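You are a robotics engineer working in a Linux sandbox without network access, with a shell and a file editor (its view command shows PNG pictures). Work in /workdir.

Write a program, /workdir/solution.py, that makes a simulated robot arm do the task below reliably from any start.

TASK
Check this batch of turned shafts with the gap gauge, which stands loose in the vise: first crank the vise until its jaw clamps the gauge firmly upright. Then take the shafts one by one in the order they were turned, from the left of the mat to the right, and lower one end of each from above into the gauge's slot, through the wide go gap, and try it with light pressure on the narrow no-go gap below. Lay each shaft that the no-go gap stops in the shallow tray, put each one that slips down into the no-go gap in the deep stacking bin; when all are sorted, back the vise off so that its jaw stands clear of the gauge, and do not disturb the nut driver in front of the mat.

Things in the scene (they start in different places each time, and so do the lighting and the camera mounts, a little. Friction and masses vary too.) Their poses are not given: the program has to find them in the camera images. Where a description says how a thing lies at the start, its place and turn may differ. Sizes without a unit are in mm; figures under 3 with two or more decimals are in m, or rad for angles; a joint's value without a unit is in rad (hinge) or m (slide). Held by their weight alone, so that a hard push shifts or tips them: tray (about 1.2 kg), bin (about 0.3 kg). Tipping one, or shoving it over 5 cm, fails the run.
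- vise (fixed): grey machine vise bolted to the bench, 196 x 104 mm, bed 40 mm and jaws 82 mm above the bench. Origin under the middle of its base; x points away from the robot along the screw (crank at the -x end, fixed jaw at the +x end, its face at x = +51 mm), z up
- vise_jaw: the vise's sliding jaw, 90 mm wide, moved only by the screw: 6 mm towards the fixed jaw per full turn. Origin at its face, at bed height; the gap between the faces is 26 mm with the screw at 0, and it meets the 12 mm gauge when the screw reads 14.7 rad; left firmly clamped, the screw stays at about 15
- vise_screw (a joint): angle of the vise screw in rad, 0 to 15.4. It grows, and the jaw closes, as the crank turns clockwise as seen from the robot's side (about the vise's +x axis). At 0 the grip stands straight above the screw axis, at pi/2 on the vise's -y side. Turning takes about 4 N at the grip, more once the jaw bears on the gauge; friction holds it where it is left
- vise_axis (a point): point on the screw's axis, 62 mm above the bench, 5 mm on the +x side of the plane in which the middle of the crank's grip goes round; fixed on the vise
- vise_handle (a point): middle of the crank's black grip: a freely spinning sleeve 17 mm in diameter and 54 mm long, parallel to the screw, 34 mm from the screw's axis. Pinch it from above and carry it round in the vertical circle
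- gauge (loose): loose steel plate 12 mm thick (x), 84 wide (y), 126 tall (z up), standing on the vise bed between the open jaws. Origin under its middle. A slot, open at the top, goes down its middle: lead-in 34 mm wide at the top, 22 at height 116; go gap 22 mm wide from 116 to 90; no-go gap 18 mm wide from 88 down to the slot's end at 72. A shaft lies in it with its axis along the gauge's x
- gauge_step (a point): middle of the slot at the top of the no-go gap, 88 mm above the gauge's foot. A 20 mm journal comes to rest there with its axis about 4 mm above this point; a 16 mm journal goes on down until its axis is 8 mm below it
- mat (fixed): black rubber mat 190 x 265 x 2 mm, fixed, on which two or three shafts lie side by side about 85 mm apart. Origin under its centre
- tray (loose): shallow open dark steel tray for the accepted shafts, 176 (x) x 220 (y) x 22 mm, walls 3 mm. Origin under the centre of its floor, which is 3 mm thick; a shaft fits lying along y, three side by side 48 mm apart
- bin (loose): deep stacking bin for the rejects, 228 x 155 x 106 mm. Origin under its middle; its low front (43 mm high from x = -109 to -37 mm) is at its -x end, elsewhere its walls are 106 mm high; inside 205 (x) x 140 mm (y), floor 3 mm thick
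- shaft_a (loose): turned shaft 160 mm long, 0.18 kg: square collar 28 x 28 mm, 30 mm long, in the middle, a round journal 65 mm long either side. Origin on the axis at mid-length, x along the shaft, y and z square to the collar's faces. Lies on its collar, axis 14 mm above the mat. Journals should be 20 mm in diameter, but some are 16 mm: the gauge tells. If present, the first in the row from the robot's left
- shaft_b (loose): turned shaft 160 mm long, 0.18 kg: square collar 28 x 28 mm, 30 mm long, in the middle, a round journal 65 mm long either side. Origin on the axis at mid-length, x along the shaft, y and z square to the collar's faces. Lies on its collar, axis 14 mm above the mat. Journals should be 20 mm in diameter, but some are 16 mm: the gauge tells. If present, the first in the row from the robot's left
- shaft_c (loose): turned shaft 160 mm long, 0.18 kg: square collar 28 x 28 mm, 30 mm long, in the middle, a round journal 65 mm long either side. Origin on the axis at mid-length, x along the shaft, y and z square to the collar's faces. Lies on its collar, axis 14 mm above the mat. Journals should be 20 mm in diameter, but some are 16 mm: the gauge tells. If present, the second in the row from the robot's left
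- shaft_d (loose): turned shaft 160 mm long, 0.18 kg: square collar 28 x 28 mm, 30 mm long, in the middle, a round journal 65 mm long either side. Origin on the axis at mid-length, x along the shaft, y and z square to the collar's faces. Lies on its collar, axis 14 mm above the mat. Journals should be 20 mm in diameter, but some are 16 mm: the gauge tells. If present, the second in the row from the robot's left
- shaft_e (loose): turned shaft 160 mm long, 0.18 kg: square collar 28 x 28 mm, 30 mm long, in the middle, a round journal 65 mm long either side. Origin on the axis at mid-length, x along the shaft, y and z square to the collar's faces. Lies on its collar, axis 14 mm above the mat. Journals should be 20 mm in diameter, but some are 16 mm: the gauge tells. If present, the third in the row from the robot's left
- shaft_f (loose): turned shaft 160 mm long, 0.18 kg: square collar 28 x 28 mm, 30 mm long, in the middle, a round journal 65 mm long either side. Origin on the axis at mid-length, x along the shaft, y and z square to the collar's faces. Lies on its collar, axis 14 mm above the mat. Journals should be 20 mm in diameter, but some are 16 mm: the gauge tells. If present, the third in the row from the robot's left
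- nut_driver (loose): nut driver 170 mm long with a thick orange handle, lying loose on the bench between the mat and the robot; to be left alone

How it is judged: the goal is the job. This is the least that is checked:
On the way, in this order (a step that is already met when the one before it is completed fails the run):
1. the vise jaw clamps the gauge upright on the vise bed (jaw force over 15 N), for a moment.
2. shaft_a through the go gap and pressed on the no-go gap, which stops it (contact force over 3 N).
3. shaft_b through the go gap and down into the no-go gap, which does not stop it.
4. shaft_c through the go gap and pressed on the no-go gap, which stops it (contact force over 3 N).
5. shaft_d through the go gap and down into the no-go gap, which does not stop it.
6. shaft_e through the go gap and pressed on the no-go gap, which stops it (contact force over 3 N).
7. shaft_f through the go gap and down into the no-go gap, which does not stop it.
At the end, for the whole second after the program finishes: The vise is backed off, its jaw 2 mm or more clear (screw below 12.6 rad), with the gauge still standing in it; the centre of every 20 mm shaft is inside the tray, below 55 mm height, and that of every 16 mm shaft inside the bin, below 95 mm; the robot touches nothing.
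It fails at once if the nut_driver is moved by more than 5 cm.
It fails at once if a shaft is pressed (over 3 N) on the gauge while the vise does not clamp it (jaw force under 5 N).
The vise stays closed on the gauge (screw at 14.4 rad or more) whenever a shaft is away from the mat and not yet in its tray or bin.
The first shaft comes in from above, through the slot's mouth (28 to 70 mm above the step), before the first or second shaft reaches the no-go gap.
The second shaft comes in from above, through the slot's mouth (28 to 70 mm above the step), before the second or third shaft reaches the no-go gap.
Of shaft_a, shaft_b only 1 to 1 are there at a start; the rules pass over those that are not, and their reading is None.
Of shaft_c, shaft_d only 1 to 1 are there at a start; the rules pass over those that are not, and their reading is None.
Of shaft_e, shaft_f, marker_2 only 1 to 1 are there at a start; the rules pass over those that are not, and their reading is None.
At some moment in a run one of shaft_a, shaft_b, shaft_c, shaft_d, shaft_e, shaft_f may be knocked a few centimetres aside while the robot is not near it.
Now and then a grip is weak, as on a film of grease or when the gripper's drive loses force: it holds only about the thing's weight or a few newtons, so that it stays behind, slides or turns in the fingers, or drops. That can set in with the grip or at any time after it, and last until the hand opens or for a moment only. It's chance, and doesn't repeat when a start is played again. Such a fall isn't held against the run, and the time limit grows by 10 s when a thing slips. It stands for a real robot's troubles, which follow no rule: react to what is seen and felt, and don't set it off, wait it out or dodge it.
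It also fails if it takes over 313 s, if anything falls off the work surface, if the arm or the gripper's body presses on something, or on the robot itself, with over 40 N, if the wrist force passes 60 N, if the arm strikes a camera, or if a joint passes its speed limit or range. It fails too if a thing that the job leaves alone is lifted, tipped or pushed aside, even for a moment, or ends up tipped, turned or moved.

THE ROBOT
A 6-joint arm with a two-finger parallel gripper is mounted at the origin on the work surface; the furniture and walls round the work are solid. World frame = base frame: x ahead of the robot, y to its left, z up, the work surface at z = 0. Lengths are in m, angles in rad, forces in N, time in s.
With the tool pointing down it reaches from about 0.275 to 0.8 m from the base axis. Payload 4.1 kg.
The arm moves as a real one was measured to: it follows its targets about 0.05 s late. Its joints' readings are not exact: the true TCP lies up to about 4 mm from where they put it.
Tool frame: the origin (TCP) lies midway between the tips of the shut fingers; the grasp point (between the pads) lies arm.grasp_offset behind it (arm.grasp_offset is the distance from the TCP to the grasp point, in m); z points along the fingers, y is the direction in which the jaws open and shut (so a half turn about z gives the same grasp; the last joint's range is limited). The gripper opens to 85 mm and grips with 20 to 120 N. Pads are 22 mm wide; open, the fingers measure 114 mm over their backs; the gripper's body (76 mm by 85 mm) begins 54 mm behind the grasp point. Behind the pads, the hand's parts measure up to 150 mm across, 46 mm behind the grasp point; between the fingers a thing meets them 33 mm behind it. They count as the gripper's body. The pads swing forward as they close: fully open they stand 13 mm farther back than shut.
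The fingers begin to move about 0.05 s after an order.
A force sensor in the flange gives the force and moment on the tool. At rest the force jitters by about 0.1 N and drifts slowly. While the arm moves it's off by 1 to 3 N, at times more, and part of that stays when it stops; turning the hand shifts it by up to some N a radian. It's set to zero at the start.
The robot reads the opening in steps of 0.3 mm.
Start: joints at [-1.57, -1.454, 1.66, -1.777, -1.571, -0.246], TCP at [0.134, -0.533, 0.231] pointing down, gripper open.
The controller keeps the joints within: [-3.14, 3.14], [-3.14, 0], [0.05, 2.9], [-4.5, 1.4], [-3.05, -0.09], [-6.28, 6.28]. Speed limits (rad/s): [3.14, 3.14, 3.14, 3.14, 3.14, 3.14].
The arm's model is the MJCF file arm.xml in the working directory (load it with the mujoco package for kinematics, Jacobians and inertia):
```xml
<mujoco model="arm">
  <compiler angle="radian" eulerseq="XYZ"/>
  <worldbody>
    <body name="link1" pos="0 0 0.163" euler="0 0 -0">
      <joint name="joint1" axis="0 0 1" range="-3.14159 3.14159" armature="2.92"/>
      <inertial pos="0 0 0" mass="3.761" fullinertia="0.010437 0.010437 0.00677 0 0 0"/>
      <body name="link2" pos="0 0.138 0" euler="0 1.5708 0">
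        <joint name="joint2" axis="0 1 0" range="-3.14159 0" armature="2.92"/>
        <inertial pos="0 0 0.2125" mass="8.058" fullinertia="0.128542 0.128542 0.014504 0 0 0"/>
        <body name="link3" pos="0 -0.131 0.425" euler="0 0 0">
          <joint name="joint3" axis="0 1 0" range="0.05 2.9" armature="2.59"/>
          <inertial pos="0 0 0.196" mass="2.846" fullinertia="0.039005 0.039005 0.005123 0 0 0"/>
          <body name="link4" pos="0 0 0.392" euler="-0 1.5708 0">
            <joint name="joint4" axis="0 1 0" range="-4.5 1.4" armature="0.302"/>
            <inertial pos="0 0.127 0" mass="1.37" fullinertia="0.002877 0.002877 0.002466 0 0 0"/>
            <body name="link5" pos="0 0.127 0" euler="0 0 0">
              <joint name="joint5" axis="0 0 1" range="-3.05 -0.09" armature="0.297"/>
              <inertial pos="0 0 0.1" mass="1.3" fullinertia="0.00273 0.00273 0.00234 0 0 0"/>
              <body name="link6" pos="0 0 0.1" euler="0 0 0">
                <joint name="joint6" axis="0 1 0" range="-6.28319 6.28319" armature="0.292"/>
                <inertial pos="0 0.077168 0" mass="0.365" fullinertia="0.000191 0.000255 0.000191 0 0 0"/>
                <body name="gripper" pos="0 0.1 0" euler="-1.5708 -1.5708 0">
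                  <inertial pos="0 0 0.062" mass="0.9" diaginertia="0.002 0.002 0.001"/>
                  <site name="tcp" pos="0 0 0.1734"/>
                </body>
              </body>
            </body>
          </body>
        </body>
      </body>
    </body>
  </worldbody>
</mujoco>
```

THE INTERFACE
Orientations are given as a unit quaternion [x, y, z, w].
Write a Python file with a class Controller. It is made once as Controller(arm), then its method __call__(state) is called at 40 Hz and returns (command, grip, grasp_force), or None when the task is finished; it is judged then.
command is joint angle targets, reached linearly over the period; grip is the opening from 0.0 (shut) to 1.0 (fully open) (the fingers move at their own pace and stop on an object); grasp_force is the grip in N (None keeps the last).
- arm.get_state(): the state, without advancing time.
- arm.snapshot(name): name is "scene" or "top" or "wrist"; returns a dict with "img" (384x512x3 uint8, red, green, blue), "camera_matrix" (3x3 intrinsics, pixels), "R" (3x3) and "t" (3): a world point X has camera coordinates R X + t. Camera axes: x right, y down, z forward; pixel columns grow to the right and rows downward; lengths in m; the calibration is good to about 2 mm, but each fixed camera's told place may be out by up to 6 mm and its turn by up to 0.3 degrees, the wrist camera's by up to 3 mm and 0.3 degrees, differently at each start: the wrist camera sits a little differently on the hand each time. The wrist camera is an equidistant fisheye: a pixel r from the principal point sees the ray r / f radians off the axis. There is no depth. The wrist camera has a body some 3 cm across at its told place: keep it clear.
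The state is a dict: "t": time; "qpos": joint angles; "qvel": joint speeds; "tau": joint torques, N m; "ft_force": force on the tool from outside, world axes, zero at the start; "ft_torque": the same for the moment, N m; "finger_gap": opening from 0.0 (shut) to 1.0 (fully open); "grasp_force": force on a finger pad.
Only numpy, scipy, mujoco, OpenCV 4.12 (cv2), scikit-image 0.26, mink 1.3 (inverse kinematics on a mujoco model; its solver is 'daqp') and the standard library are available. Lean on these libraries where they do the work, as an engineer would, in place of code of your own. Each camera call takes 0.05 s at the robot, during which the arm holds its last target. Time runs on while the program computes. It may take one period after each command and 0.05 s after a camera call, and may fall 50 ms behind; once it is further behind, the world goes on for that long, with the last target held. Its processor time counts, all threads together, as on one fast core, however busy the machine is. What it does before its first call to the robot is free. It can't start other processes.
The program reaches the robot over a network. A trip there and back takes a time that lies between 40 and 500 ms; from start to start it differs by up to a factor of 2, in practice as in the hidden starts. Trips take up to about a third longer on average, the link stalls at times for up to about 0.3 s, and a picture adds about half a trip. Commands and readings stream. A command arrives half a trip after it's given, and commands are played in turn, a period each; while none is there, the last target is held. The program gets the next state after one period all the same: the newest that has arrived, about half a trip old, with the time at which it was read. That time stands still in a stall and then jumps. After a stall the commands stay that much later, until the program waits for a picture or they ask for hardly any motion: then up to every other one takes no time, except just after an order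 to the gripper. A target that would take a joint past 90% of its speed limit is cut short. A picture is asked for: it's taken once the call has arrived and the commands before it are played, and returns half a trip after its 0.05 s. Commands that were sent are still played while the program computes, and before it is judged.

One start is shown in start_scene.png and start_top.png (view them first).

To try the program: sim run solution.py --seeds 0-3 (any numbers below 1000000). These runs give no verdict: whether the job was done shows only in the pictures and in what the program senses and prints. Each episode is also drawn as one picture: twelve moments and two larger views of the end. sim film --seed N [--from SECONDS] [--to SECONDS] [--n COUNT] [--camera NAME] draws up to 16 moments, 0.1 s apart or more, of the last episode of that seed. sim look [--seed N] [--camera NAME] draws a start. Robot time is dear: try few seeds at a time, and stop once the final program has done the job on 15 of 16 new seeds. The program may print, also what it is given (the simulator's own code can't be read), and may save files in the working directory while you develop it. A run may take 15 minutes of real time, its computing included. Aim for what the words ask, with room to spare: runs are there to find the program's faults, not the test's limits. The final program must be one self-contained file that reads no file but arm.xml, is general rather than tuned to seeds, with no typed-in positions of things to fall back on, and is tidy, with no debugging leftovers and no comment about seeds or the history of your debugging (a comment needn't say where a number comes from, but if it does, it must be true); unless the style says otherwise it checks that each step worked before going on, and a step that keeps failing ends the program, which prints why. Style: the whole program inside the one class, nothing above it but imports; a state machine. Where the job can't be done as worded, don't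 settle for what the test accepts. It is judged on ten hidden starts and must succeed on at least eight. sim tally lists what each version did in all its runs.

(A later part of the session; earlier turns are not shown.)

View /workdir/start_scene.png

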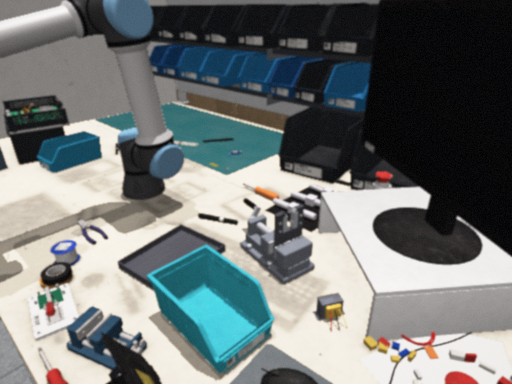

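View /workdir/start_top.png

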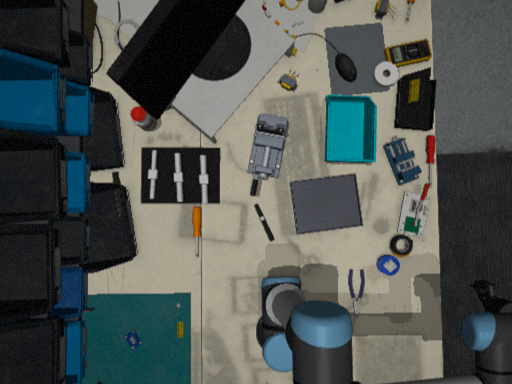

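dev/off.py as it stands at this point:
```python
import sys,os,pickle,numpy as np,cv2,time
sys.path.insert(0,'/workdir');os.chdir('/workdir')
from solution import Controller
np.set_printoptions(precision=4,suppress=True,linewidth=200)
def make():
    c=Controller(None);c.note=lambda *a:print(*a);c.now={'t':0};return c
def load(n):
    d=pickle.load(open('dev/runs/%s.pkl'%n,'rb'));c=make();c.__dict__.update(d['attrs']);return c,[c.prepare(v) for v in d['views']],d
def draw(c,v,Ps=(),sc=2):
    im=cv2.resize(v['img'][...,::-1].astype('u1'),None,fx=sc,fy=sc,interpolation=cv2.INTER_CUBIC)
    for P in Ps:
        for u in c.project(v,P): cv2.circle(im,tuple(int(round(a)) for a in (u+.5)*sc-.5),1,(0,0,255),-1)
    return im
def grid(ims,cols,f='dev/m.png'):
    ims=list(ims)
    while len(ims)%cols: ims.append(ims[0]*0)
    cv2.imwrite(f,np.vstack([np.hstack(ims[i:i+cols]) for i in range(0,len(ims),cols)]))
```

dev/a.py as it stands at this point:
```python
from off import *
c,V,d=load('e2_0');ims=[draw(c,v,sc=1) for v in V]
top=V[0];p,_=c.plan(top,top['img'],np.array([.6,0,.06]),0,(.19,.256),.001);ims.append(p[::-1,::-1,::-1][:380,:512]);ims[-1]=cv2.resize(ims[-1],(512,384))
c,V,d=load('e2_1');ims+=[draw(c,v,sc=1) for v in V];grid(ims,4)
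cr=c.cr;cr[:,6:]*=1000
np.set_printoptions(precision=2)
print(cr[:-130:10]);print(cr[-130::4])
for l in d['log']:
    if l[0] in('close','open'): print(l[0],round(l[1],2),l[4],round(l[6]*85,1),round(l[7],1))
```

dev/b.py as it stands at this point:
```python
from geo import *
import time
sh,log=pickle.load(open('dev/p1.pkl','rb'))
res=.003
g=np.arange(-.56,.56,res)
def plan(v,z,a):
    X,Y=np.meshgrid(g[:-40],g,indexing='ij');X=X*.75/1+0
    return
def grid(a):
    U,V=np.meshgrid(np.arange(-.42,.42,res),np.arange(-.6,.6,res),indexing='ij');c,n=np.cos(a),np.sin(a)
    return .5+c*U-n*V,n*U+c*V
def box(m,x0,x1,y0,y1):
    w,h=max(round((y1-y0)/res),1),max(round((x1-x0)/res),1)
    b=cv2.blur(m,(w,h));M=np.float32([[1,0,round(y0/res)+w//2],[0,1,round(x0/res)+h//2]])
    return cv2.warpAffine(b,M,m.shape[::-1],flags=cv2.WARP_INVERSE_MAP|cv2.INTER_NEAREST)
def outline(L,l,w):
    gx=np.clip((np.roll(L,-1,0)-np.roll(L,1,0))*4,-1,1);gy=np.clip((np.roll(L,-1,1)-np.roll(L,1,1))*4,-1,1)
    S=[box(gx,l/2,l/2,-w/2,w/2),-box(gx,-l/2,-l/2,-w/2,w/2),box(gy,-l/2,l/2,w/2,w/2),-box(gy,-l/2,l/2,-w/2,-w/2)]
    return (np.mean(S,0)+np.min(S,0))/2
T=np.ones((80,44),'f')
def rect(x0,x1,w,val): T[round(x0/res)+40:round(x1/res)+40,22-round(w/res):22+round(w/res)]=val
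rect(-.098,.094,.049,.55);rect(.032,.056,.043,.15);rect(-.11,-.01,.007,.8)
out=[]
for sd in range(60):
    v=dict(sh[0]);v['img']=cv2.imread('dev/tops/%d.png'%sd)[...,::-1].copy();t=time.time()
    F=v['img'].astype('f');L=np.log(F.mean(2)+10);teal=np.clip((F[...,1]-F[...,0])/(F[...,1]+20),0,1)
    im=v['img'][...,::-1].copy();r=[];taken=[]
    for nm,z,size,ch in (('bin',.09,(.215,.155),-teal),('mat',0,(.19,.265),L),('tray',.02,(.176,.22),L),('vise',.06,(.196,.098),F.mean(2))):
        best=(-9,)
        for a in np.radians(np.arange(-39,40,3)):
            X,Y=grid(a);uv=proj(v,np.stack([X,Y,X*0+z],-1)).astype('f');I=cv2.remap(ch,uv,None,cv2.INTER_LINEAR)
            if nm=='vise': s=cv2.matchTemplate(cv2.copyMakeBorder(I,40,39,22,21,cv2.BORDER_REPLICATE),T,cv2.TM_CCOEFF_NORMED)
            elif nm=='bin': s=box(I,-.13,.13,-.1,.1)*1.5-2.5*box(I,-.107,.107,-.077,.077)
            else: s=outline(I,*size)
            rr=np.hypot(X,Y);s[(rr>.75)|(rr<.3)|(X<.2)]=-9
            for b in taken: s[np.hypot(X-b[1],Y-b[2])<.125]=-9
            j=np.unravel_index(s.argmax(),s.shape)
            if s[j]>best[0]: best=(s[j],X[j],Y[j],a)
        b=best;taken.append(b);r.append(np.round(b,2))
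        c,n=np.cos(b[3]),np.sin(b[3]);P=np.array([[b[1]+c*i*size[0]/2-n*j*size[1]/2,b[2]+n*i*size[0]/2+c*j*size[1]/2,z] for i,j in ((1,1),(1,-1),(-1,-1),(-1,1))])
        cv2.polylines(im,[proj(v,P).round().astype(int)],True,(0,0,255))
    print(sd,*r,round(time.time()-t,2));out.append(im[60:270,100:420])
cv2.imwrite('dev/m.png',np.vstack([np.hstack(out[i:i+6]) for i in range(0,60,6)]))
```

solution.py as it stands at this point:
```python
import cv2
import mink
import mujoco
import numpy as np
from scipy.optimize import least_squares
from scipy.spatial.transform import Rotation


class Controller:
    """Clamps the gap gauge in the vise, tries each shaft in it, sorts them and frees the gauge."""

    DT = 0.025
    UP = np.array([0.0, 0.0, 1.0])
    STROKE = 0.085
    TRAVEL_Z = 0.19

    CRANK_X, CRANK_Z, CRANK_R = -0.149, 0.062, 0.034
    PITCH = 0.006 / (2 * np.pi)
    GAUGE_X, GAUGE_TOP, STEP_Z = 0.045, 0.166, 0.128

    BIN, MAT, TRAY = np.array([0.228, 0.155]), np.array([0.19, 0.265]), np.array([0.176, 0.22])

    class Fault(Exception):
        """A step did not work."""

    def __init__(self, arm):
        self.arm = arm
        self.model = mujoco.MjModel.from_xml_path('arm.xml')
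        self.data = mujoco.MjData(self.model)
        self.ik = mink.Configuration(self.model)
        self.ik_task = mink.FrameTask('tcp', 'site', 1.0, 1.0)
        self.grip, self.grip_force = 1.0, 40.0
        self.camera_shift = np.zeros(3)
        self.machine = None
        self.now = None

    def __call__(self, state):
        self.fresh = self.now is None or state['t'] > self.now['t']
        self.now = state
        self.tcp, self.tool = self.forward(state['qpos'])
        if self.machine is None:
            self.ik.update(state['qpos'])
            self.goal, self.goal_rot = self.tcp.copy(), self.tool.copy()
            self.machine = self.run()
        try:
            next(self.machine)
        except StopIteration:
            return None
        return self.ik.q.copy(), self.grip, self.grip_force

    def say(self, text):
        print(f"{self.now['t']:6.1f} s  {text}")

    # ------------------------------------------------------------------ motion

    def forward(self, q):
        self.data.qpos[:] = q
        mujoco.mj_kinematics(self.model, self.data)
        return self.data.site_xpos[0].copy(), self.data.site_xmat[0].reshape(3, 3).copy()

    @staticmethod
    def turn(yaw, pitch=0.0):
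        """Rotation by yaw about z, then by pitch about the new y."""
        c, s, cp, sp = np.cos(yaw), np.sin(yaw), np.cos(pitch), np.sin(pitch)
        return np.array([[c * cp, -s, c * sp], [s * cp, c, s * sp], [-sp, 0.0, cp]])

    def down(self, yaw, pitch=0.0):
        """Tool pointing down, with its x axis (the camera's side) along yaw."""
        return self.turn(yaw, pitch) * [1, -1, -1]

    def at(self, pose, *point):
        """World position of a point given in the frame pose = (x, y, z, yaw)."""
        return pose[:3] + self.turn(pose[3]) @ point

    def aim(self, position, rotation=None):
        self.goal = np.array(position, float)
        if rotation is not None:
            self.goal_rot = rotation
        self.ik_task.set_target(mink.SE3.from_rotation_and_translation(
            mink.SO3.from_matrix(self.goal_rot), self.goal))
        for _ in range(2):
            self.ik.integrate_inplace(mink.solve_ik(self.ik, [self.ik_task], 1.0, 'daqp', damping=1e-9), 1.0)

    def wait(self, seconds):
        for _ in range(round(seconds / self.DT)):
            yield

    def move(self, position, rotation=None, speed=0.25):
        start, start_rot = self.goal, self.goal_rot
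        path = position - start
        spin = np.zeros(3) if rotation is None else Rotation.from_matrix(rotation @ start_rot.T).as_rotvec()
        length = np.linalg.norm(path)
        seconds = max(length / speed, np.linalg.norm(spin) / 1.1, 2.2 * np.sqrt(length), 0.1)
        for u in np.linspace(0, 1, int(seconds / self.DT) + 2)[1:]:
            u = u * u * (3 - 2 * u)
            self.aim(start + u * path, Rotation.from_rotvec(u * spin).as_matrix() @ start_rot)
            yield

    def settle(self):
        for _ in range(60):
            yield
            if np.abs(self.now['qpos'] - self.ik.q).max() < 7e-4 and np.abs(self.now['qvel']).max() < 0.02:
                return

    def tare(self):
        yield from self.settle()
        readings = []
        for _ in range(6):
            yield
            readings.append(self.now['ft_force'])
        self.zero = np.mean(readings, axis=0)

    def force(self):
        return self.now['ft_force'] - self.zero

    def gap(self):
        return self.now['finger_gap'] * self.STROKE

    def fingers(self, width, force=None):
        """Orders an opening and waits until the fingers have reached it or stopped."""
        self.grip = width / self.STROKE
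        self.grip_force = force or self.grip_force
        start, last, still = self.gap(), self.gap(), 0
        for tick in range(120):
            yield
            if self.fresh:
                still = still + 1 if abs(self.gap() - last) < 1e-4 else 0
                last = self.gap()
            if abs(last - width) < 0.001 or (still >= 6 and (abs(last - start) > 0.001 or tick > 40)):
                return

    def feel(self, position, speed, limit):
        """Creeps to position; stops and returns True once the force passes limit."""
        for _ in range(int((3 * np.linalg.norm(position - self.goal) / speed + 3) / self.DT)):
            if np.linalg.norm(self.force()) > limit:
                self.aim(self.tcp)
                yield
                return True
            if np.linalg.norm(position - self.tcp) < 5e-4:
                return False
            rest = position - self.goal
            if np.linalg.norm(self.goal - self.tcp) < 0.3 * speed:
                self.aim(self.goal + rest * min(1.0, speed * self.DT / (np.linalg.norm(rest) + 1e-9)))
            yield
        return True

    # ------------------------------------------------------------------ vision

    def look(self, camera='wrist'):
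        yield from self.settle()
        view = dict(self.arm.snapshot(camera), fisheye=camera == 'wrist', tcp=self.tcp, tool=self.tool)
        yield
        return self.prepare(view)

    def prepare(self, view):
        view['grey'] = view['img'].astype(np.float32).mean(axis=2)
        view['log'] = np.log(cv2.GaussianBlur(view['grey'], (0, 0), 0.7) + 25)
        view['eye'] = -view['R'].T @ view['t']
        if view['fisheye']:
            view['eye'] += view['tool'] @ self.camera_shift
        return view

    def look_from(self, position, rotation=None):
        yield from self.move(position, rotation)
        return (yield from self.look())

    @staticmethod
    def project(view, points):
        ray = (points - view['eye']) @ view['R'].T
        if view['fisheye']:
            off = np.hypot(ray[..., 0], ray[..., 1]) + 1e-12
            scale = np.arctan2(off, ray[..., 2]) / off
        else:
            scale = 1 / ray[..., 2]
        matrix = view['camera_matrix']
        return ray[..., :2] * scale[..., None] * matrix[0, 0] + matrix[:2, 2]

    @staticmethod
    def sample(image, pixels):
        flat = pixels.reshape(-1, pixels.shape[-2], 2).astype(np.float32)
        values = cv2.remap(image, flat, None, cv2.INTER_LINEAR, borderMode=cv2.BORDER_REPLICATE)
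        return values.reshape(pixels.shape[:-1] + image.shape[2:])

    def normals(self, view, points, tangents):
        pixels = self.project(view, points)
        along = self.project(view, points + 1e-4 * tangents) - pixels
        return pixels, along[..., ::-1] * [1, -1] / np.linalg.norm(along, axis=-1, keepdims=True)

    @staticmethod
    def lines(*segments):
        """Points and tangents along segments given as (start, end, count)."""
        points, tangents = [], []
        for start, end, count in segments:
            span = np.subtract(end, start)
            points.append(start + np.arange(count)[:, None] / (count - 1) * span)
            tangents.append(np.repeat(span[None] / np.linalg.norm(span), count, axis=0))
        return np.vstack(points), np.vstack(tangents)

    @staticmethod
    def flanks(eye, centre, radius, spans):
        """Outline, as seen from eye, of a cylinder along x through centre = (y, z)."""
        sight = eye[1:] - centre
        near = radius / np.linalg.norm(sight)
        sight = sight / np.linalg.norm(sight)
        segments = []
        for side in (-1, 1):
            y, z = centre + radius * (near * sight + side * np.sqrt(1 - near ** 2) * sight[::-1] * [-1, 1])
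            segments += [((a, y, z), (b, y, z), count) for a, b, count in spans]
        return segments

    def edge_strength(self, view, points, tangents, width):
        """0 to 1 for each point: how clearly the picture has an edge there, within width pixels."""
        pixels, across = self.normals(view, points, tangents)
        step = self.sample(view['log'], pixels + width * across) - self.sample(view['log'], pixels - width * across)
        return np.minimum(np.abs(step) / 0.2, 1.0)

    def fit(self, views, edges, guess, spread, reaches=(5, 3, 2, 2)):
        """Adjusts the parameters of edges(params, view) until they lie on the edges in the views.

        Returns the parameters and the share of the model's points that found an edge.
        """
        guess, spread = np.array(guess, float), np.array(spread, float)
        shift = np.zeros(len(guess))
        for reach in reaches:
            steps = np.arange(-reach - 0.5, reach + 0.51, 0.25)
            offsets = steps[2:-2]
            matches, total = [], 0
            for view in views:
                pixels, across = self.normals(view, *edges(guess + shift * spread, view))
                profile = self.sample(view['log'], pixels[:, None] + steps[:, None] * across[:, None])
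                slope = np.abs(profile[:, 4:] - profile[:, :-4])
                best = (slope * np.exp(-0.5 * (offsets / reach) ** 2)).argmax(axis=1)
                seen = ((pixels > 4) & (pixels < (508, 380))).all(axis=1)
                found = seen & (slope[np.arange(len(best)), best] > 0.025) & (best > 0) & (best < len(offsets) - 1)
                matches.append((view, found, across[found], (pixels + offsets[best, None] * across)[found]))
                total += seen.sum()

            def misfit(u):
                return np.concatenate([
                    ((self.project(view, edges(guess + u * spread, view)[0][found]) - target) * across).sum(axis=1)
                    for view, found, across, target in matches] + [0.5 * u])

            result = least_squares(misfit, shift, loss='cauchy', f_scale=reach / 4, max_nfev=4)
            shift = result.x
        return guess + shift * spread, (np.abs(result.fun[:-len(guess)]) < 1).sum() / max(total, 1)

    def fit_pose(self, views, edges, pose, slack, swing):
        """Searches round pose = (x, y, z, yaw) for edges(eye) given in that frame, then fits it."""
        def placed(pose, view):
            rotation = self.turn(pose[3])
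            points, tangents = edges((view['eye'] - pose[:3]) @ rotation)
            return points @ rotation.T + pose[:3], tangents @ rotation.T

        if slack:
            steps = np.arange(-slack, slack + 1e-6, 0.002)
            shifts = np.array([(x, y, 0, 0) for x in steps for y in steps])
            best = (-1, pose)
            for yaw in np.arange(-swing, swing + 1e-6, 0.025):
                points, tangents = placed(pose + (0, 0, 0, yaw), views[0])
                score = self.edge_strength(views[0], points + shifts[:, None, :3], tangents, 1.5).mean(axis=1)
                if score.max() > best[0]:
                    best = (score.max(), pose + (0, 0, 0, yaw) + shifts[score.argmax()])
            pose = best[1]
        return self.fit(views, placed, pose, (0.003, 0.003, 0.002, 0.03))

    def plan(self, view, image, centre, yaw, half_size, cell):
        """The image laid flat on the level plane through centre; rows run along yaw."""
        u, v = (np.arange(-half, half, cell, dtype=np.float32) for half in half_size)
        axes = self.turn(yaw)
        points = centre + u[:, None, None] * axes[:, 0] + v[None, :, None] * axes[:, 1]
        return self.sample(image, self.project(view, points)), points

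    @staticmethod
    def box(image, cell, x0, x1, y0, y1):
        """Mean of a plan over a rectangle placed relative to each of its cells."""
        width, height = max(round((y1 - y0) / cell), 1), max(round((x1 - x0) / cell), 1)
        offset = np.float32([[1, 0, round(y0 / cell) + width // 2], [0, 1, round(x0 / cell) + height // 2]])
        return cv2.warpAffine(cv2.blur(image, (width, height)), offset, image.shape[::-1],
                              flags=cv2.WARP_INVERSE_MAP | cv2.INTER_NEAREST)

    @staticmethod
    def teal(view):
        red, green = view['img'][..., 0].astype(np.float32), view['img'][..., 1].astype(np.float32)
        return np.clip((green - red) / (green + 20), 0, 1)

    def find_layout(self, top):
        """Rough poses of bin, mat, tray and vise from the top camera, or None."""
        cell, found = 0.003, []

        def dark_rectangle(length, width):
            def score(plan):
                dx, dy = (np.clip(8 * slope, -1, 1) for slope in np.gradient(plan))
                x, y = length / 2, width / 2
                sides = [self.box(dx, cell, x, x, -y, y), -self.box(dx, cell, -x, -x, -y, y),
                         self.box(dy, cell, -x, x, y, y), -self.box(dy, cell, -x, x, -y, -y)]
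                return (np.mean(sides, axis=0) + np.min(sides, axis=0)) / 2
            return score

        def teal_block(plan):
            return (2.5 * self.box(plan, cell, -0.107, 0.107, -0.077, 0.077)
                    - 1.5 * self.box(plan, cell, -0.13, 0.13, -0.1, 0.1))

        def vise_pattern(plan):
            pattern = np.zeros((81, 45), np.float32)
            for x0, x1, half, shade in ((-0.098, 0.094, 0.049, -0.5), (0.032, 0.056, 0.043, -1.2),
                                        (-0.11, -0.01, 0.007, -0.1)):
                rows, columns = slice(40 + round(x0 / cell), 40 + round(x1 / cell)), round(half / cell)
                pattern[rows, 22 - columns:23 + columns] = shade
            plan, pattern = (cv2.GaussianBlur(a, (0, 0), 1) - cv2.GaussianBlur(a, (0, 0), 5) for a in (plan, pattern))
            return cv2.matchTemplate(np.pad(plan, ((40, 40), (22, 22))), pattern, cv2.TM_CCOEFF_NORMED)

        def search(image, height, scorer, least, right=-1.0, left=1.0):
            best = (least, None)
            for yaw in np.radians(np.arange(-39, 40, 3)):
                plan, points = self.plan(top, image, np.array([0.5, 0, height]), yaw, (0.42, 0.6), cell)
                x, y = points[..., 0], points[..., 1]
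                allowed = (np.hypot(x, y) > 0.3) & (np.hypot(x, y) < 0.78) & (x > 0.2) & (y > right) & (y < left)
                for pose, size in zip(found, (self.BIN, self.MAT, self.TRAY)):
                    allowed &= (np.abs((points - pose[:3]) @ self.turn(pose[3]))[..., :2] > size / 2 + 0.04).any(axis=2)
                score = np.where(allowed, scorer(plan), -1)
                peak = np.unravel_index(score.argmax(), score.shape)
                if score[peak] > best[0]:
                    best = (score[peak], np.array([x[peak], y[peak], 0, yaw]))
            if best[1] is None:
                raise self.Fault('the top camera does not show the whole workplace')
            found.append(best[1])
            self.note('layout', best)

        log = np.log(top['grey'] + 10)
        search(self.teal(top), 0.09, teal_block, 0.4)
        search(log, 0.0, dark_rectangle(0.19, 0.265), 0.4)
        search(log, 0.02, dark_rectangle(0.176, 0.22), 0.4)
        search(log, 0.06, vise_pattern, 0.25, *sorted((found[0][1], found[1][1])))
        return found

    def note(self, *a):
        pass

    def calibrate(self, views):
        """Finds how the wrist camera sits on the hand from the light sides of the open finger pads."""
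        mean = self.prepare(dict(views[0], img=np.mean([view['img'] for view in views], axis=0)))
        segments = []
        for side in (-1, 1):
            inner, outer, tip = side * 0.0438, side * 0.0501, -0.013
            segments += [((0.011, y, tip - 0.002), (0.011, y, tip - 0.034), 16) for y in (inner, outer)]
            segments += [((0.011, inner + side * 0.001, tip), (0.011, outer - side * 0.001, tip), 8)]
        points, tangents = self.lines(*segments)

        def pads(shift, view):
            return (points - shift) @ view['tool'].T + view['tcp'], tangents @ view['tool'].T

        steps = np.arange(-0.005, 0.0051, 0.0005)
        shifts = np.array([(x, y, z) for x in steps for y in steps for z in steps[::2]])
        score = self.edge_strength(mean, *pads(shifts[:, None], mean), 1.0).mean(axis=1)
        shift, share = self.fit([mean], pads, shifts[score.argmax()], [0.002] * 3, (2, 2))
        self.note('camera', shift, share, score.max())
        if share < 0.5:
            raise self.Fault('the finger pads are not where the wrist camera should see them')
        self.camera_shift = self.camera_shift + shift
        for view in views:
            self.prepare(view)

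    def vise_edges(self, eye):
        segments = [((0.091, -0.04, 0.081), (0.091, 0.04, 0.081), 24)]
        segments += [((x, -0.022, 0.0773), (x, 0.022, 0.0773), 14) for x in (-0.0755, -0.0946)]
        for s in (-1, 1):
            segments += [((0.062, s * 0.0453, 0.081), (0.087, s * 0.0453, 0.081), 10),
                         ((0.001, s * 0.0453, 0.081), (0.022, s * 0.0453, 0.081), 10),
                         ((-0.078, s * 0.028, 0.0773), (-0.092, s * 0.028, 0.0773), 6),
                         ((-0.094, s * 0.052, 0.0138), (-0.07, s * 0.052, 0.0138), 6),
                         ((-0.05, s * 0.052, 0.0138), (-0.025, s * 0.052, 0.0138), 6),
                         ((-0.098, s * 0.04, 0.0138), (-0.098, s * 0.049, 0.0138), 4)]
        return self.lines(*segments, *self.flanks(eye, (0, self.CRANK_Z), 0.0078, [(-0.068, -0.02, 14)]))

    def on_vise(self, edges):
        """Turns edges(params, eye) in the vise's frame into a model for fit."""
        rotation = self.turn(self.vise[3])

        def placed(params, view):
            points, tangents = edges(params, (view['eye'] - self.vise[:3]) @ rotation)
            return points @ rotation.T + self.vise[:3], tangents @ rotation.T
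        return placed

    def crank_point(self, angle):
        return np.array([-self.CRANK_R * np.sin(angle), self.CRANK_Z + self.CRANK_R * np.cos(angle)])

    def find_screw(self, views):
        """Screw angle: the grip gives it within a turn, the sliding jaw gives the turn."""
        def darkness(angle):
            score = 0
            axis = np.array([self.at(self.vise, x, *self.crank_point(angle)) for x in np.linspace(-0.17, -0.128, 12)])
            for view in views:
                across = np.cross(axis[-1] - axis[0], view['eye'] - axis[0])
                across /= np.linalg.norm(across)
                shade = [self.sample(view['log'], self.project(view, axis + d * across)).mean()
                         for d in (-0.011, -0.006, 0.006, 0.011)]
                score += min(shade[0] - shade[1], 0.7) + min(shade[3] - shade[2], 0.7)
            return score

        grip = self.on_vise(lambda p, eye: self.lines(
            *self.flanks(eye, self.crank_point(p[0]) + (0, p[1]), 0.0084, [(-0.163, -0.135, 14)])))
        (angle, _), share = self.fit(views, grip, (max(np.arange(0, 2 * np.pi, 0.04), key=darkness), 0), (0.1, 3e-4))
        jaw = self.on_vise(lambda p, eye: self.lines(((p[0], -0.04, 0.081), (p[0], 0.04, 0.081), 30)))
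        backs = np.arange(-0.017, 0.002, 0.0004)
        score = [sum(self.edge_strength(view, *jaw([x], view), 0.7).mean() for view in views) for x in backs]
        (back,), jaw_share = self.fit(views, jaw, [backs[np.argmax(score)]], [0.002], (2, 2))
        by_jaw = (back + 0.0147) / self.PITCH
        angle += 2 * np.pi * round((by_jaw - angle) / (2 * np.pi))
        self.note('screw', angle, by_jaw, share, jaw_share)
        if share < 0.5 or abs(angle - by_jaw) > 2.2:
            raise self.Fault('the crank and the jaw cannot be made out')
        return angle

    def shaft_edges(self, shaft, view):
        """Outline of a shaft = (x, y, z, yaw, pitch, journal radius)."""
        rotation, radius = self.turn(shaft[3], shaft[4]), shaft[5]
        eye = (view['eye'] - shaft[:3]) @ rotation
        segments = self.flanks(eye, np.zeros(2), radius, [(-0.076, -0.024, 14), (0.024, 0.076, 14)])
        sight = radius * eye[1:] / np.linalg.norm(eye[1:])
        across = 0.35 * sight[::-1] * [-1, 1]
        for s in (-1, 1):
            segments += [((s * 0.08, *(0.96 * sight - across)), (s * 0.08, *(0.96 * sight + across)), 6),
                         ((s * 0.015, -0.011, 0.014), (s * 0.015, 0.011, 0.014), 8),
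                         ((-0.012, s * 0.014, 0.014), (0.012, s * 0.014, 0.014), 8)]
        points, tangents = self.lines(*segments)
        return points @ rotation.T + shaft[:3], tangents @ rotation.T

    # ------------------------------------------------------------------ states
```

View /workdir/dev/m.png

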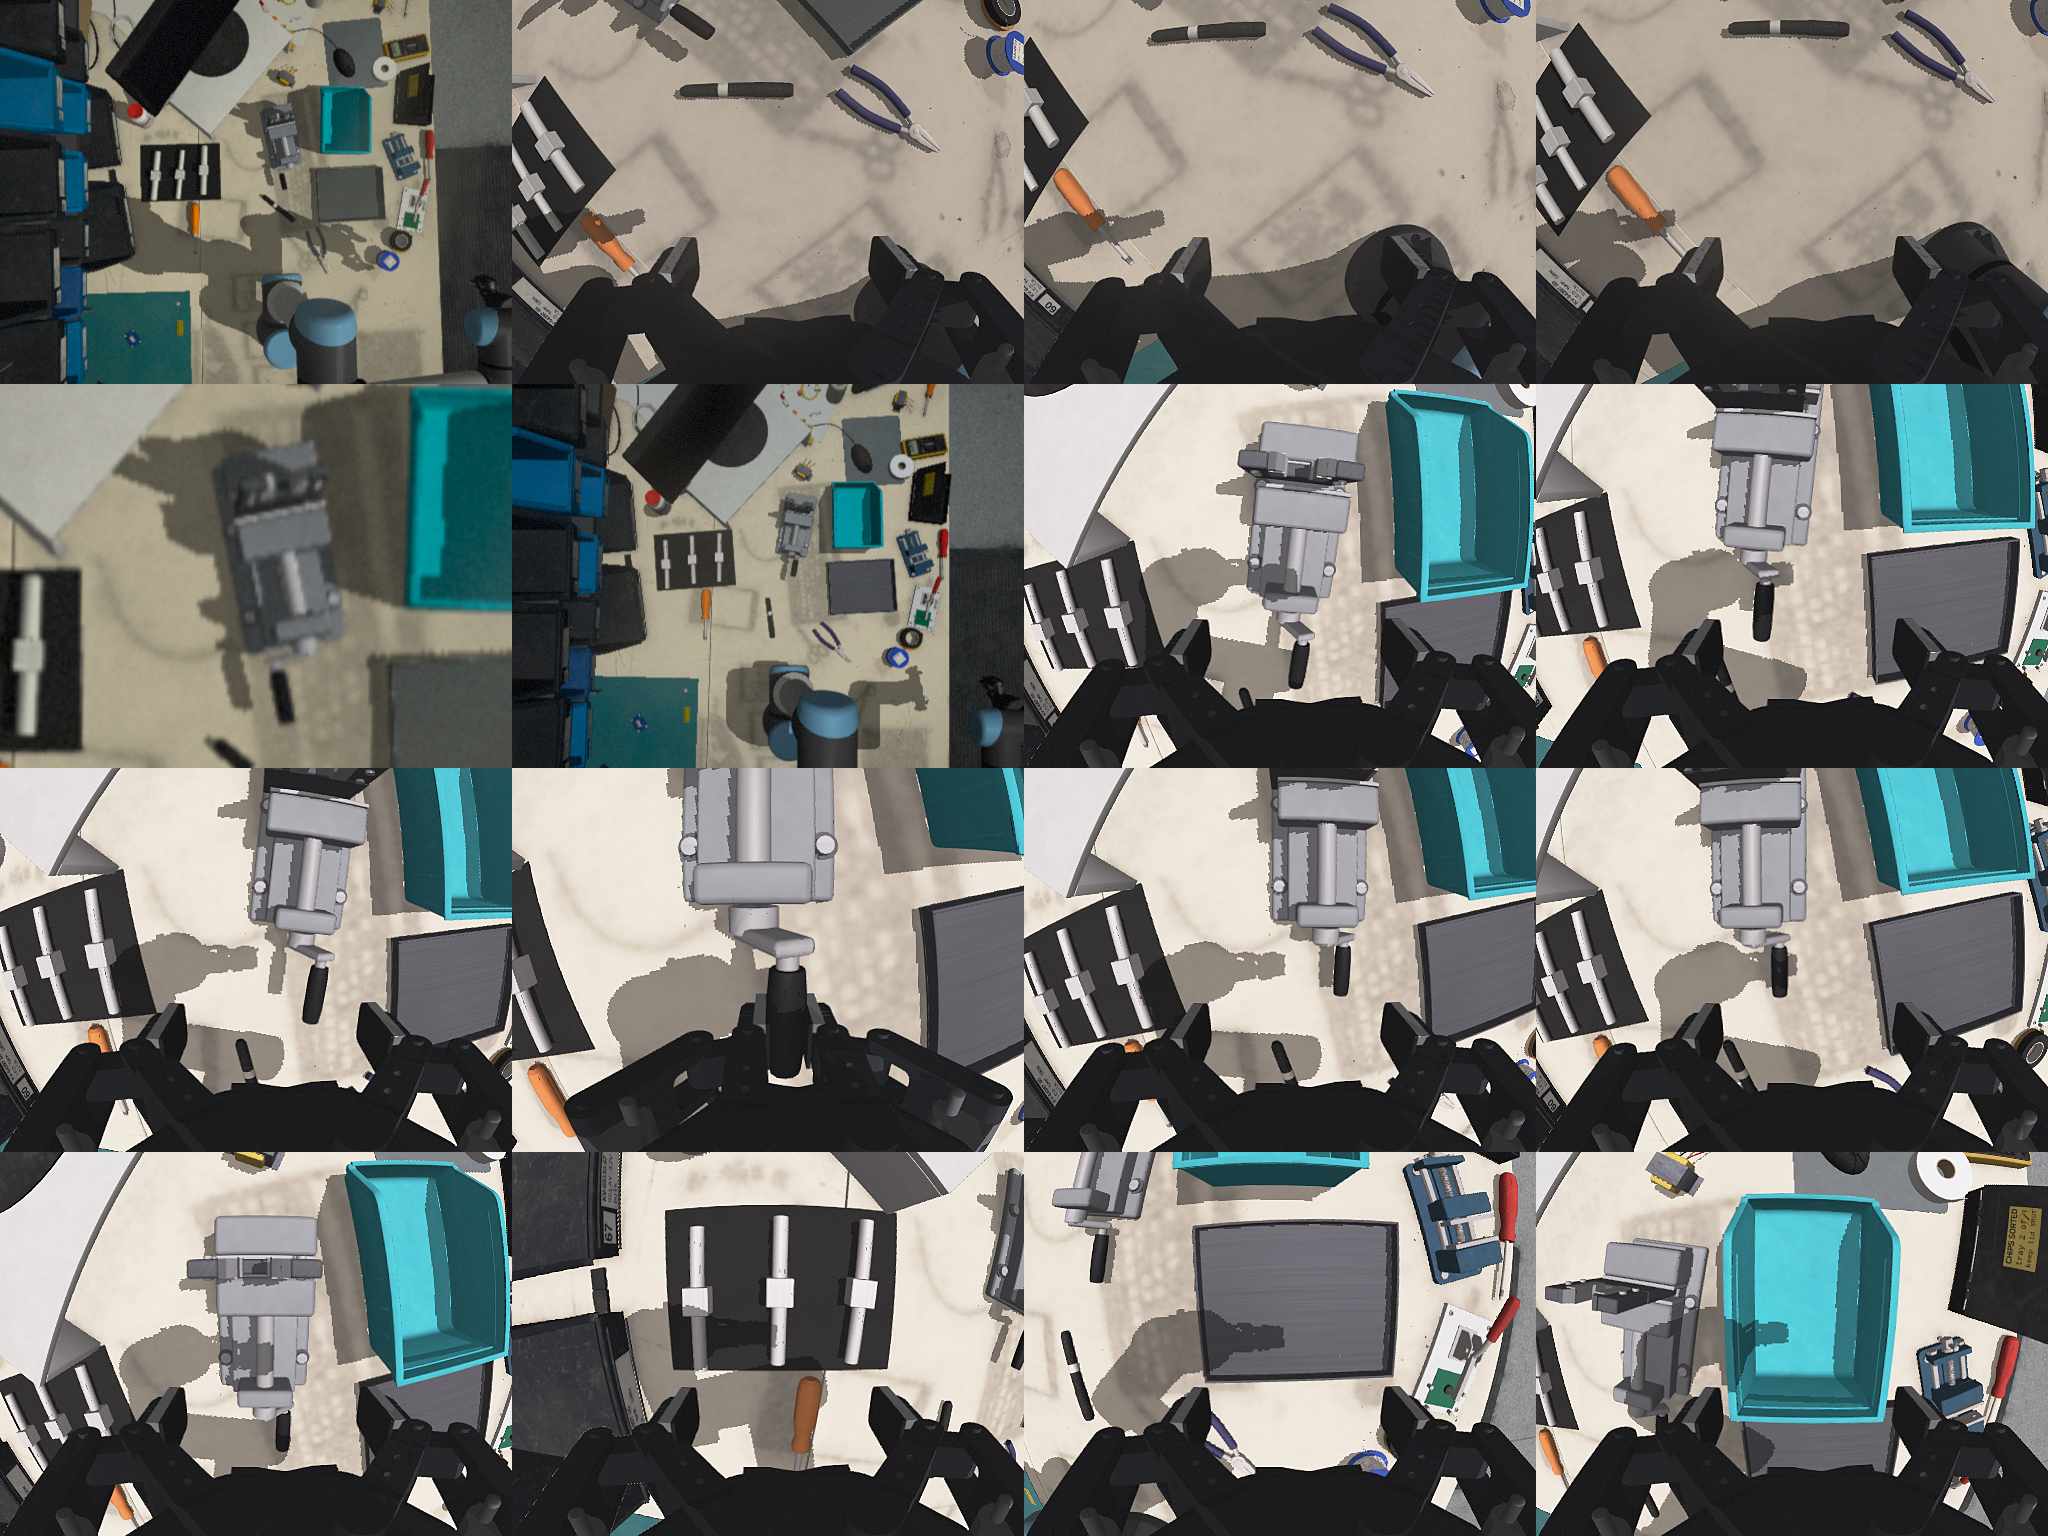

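```bash
cd /workdir; for s in $(seq 60 119); do f=$(sim look --seed $s --camera top | awk '{print $2}'); mv $f dev/tops/$s.png; done
python - <<'E'
s=open('solution.py').read()
a=s.index("        def vise_pattern");b=s.index("        def search")
s=s[:a]+'''        def vise_pattern(plan):
            """A bluish body with the dark gauge and the light screw on it."""
            pattern = np.zeros((81, 45, 2), np.float32)
            for x0, x1, half, shade in ((-0.098, 0.094, 0.049, -0.4), (0.032, 0.056, 0.043, -1.2),
                                        (-0.11, -0.01, 0.007, 0.0)):
                rows, columns = slice(40 + round(x0 / cell), 40 + round(x1 / cell)), round(half / cell)
                pattern[rows, 22 - columns:23 + columns] = (shade, 1)
            score = 0
            for channel, coarse in ((0, 5), (1, 15)):
                seen, wanted = (cv2.GaussianBlur(a, (0, 0), 1) - cv2.GaussianBlur(a, (0, 0), coarse)
                                for a in (plan[..., channel], pattern[..., channel]))
                score += cv2.matchTemplate(np.pad(seen, ((40, 40), (22, 22))), wanted, cv2.TM_CCOEFF_NORMED) / 2
            return score

'''+s[b:]
s=s.replace("""        search(log, 0.06, vise""","""        blue = np.log((top['img'][..., 2] + np.float32(20)) / (top['img'][..., 0] + np.float32(20)))
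        blue = np.minimum(blue, np.median(blue[top['grey'] > np.median(top['grey'])]) + 0.25)
        search(np.dstack([log, blue]), 0.06, vise""")
open('solution.py','w').write(s)
E
cat > dev/a.py <<'E'
from off import *
from multiprocessing import Pool
cv2.setNumThreads(1)
c,V,d=load('e2_1')
sh,log=pickle.load(open('dev/p1.pkl','rb'))
def f(sd):
    r=[];c.note=lambda *a:r.append(a[1][0])
    v=c.prepare(dict(sh[0],fisheye=False,img=cv2.imread('dev/tops/%d.png'%sd)[...,::-1].copy()));L=c.find_layout(v)
    p,_=c.plan(v,v['img'],L[3][:3]+[0,0,.06],L[3][3],(.15,.08),.0016);p=p[::-1,::-1,::-1].copy();cv2.putText(p,'%d %.2f'%(sd,r[3]),(0,12),0,.45,(0,0,255))
    return p,np.array(r),np.array(L)
R=Pool(4).map(f,range(120));grid([r[0] for r in R],20);print(np.min([r[1] for r in R],0));print(np.min([r[2] for r in R],0),np.max([r[2] for r in R],0))
ims=[]
W1=[dict(s,fisheye=True,tcp=s['tcp'][0],tool=s['tcp'][1]) for s in (sh[5],sh[8],sh[9])]
for W in (W1,V[1:4],load('e2_0')[1][1:4]):
    c.camera_shift=np.zeros(3);v=c.prepare(dict(W[0],img=np.mean([w['img'] for w in W],0)))
    P=np.array([(x,s*y,z) for s in(-1,1) for x,y in((.011,.0438),(.011,.0501),(-.011,.0425)) for z in np.arange(-.0175,-.056,-.00375)])
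    ims.append(draw(c,v,[P@v['tool'].T+v['tcp']],5)[1130:1500,600:2100])
grid(ims,1,'dev/m2.png')
E
python dev/a.py
```

View /workdir/dev/m.png

View /workdir/dev/m2.png

```text
[0.8829 0.699  0.7868 0.6041]
[[ 0.575  -0.2696  0.     -0.1047]
 [ 0.3915  0.2577  0.     -0.3665]
 [ 0.326  -0.258   0.     -0.1571]
 [ 0.527  -0.0702  0.     -0.2094]] [[ 0.6658 -0.1018  0.      0.1047]
 [ 0.527   0.3616  0.      0.4712]
 [ 0.4196 -0.1366  0.      0.1047]
 [ 0.6371  0.1246  0.      0.2094]]
```

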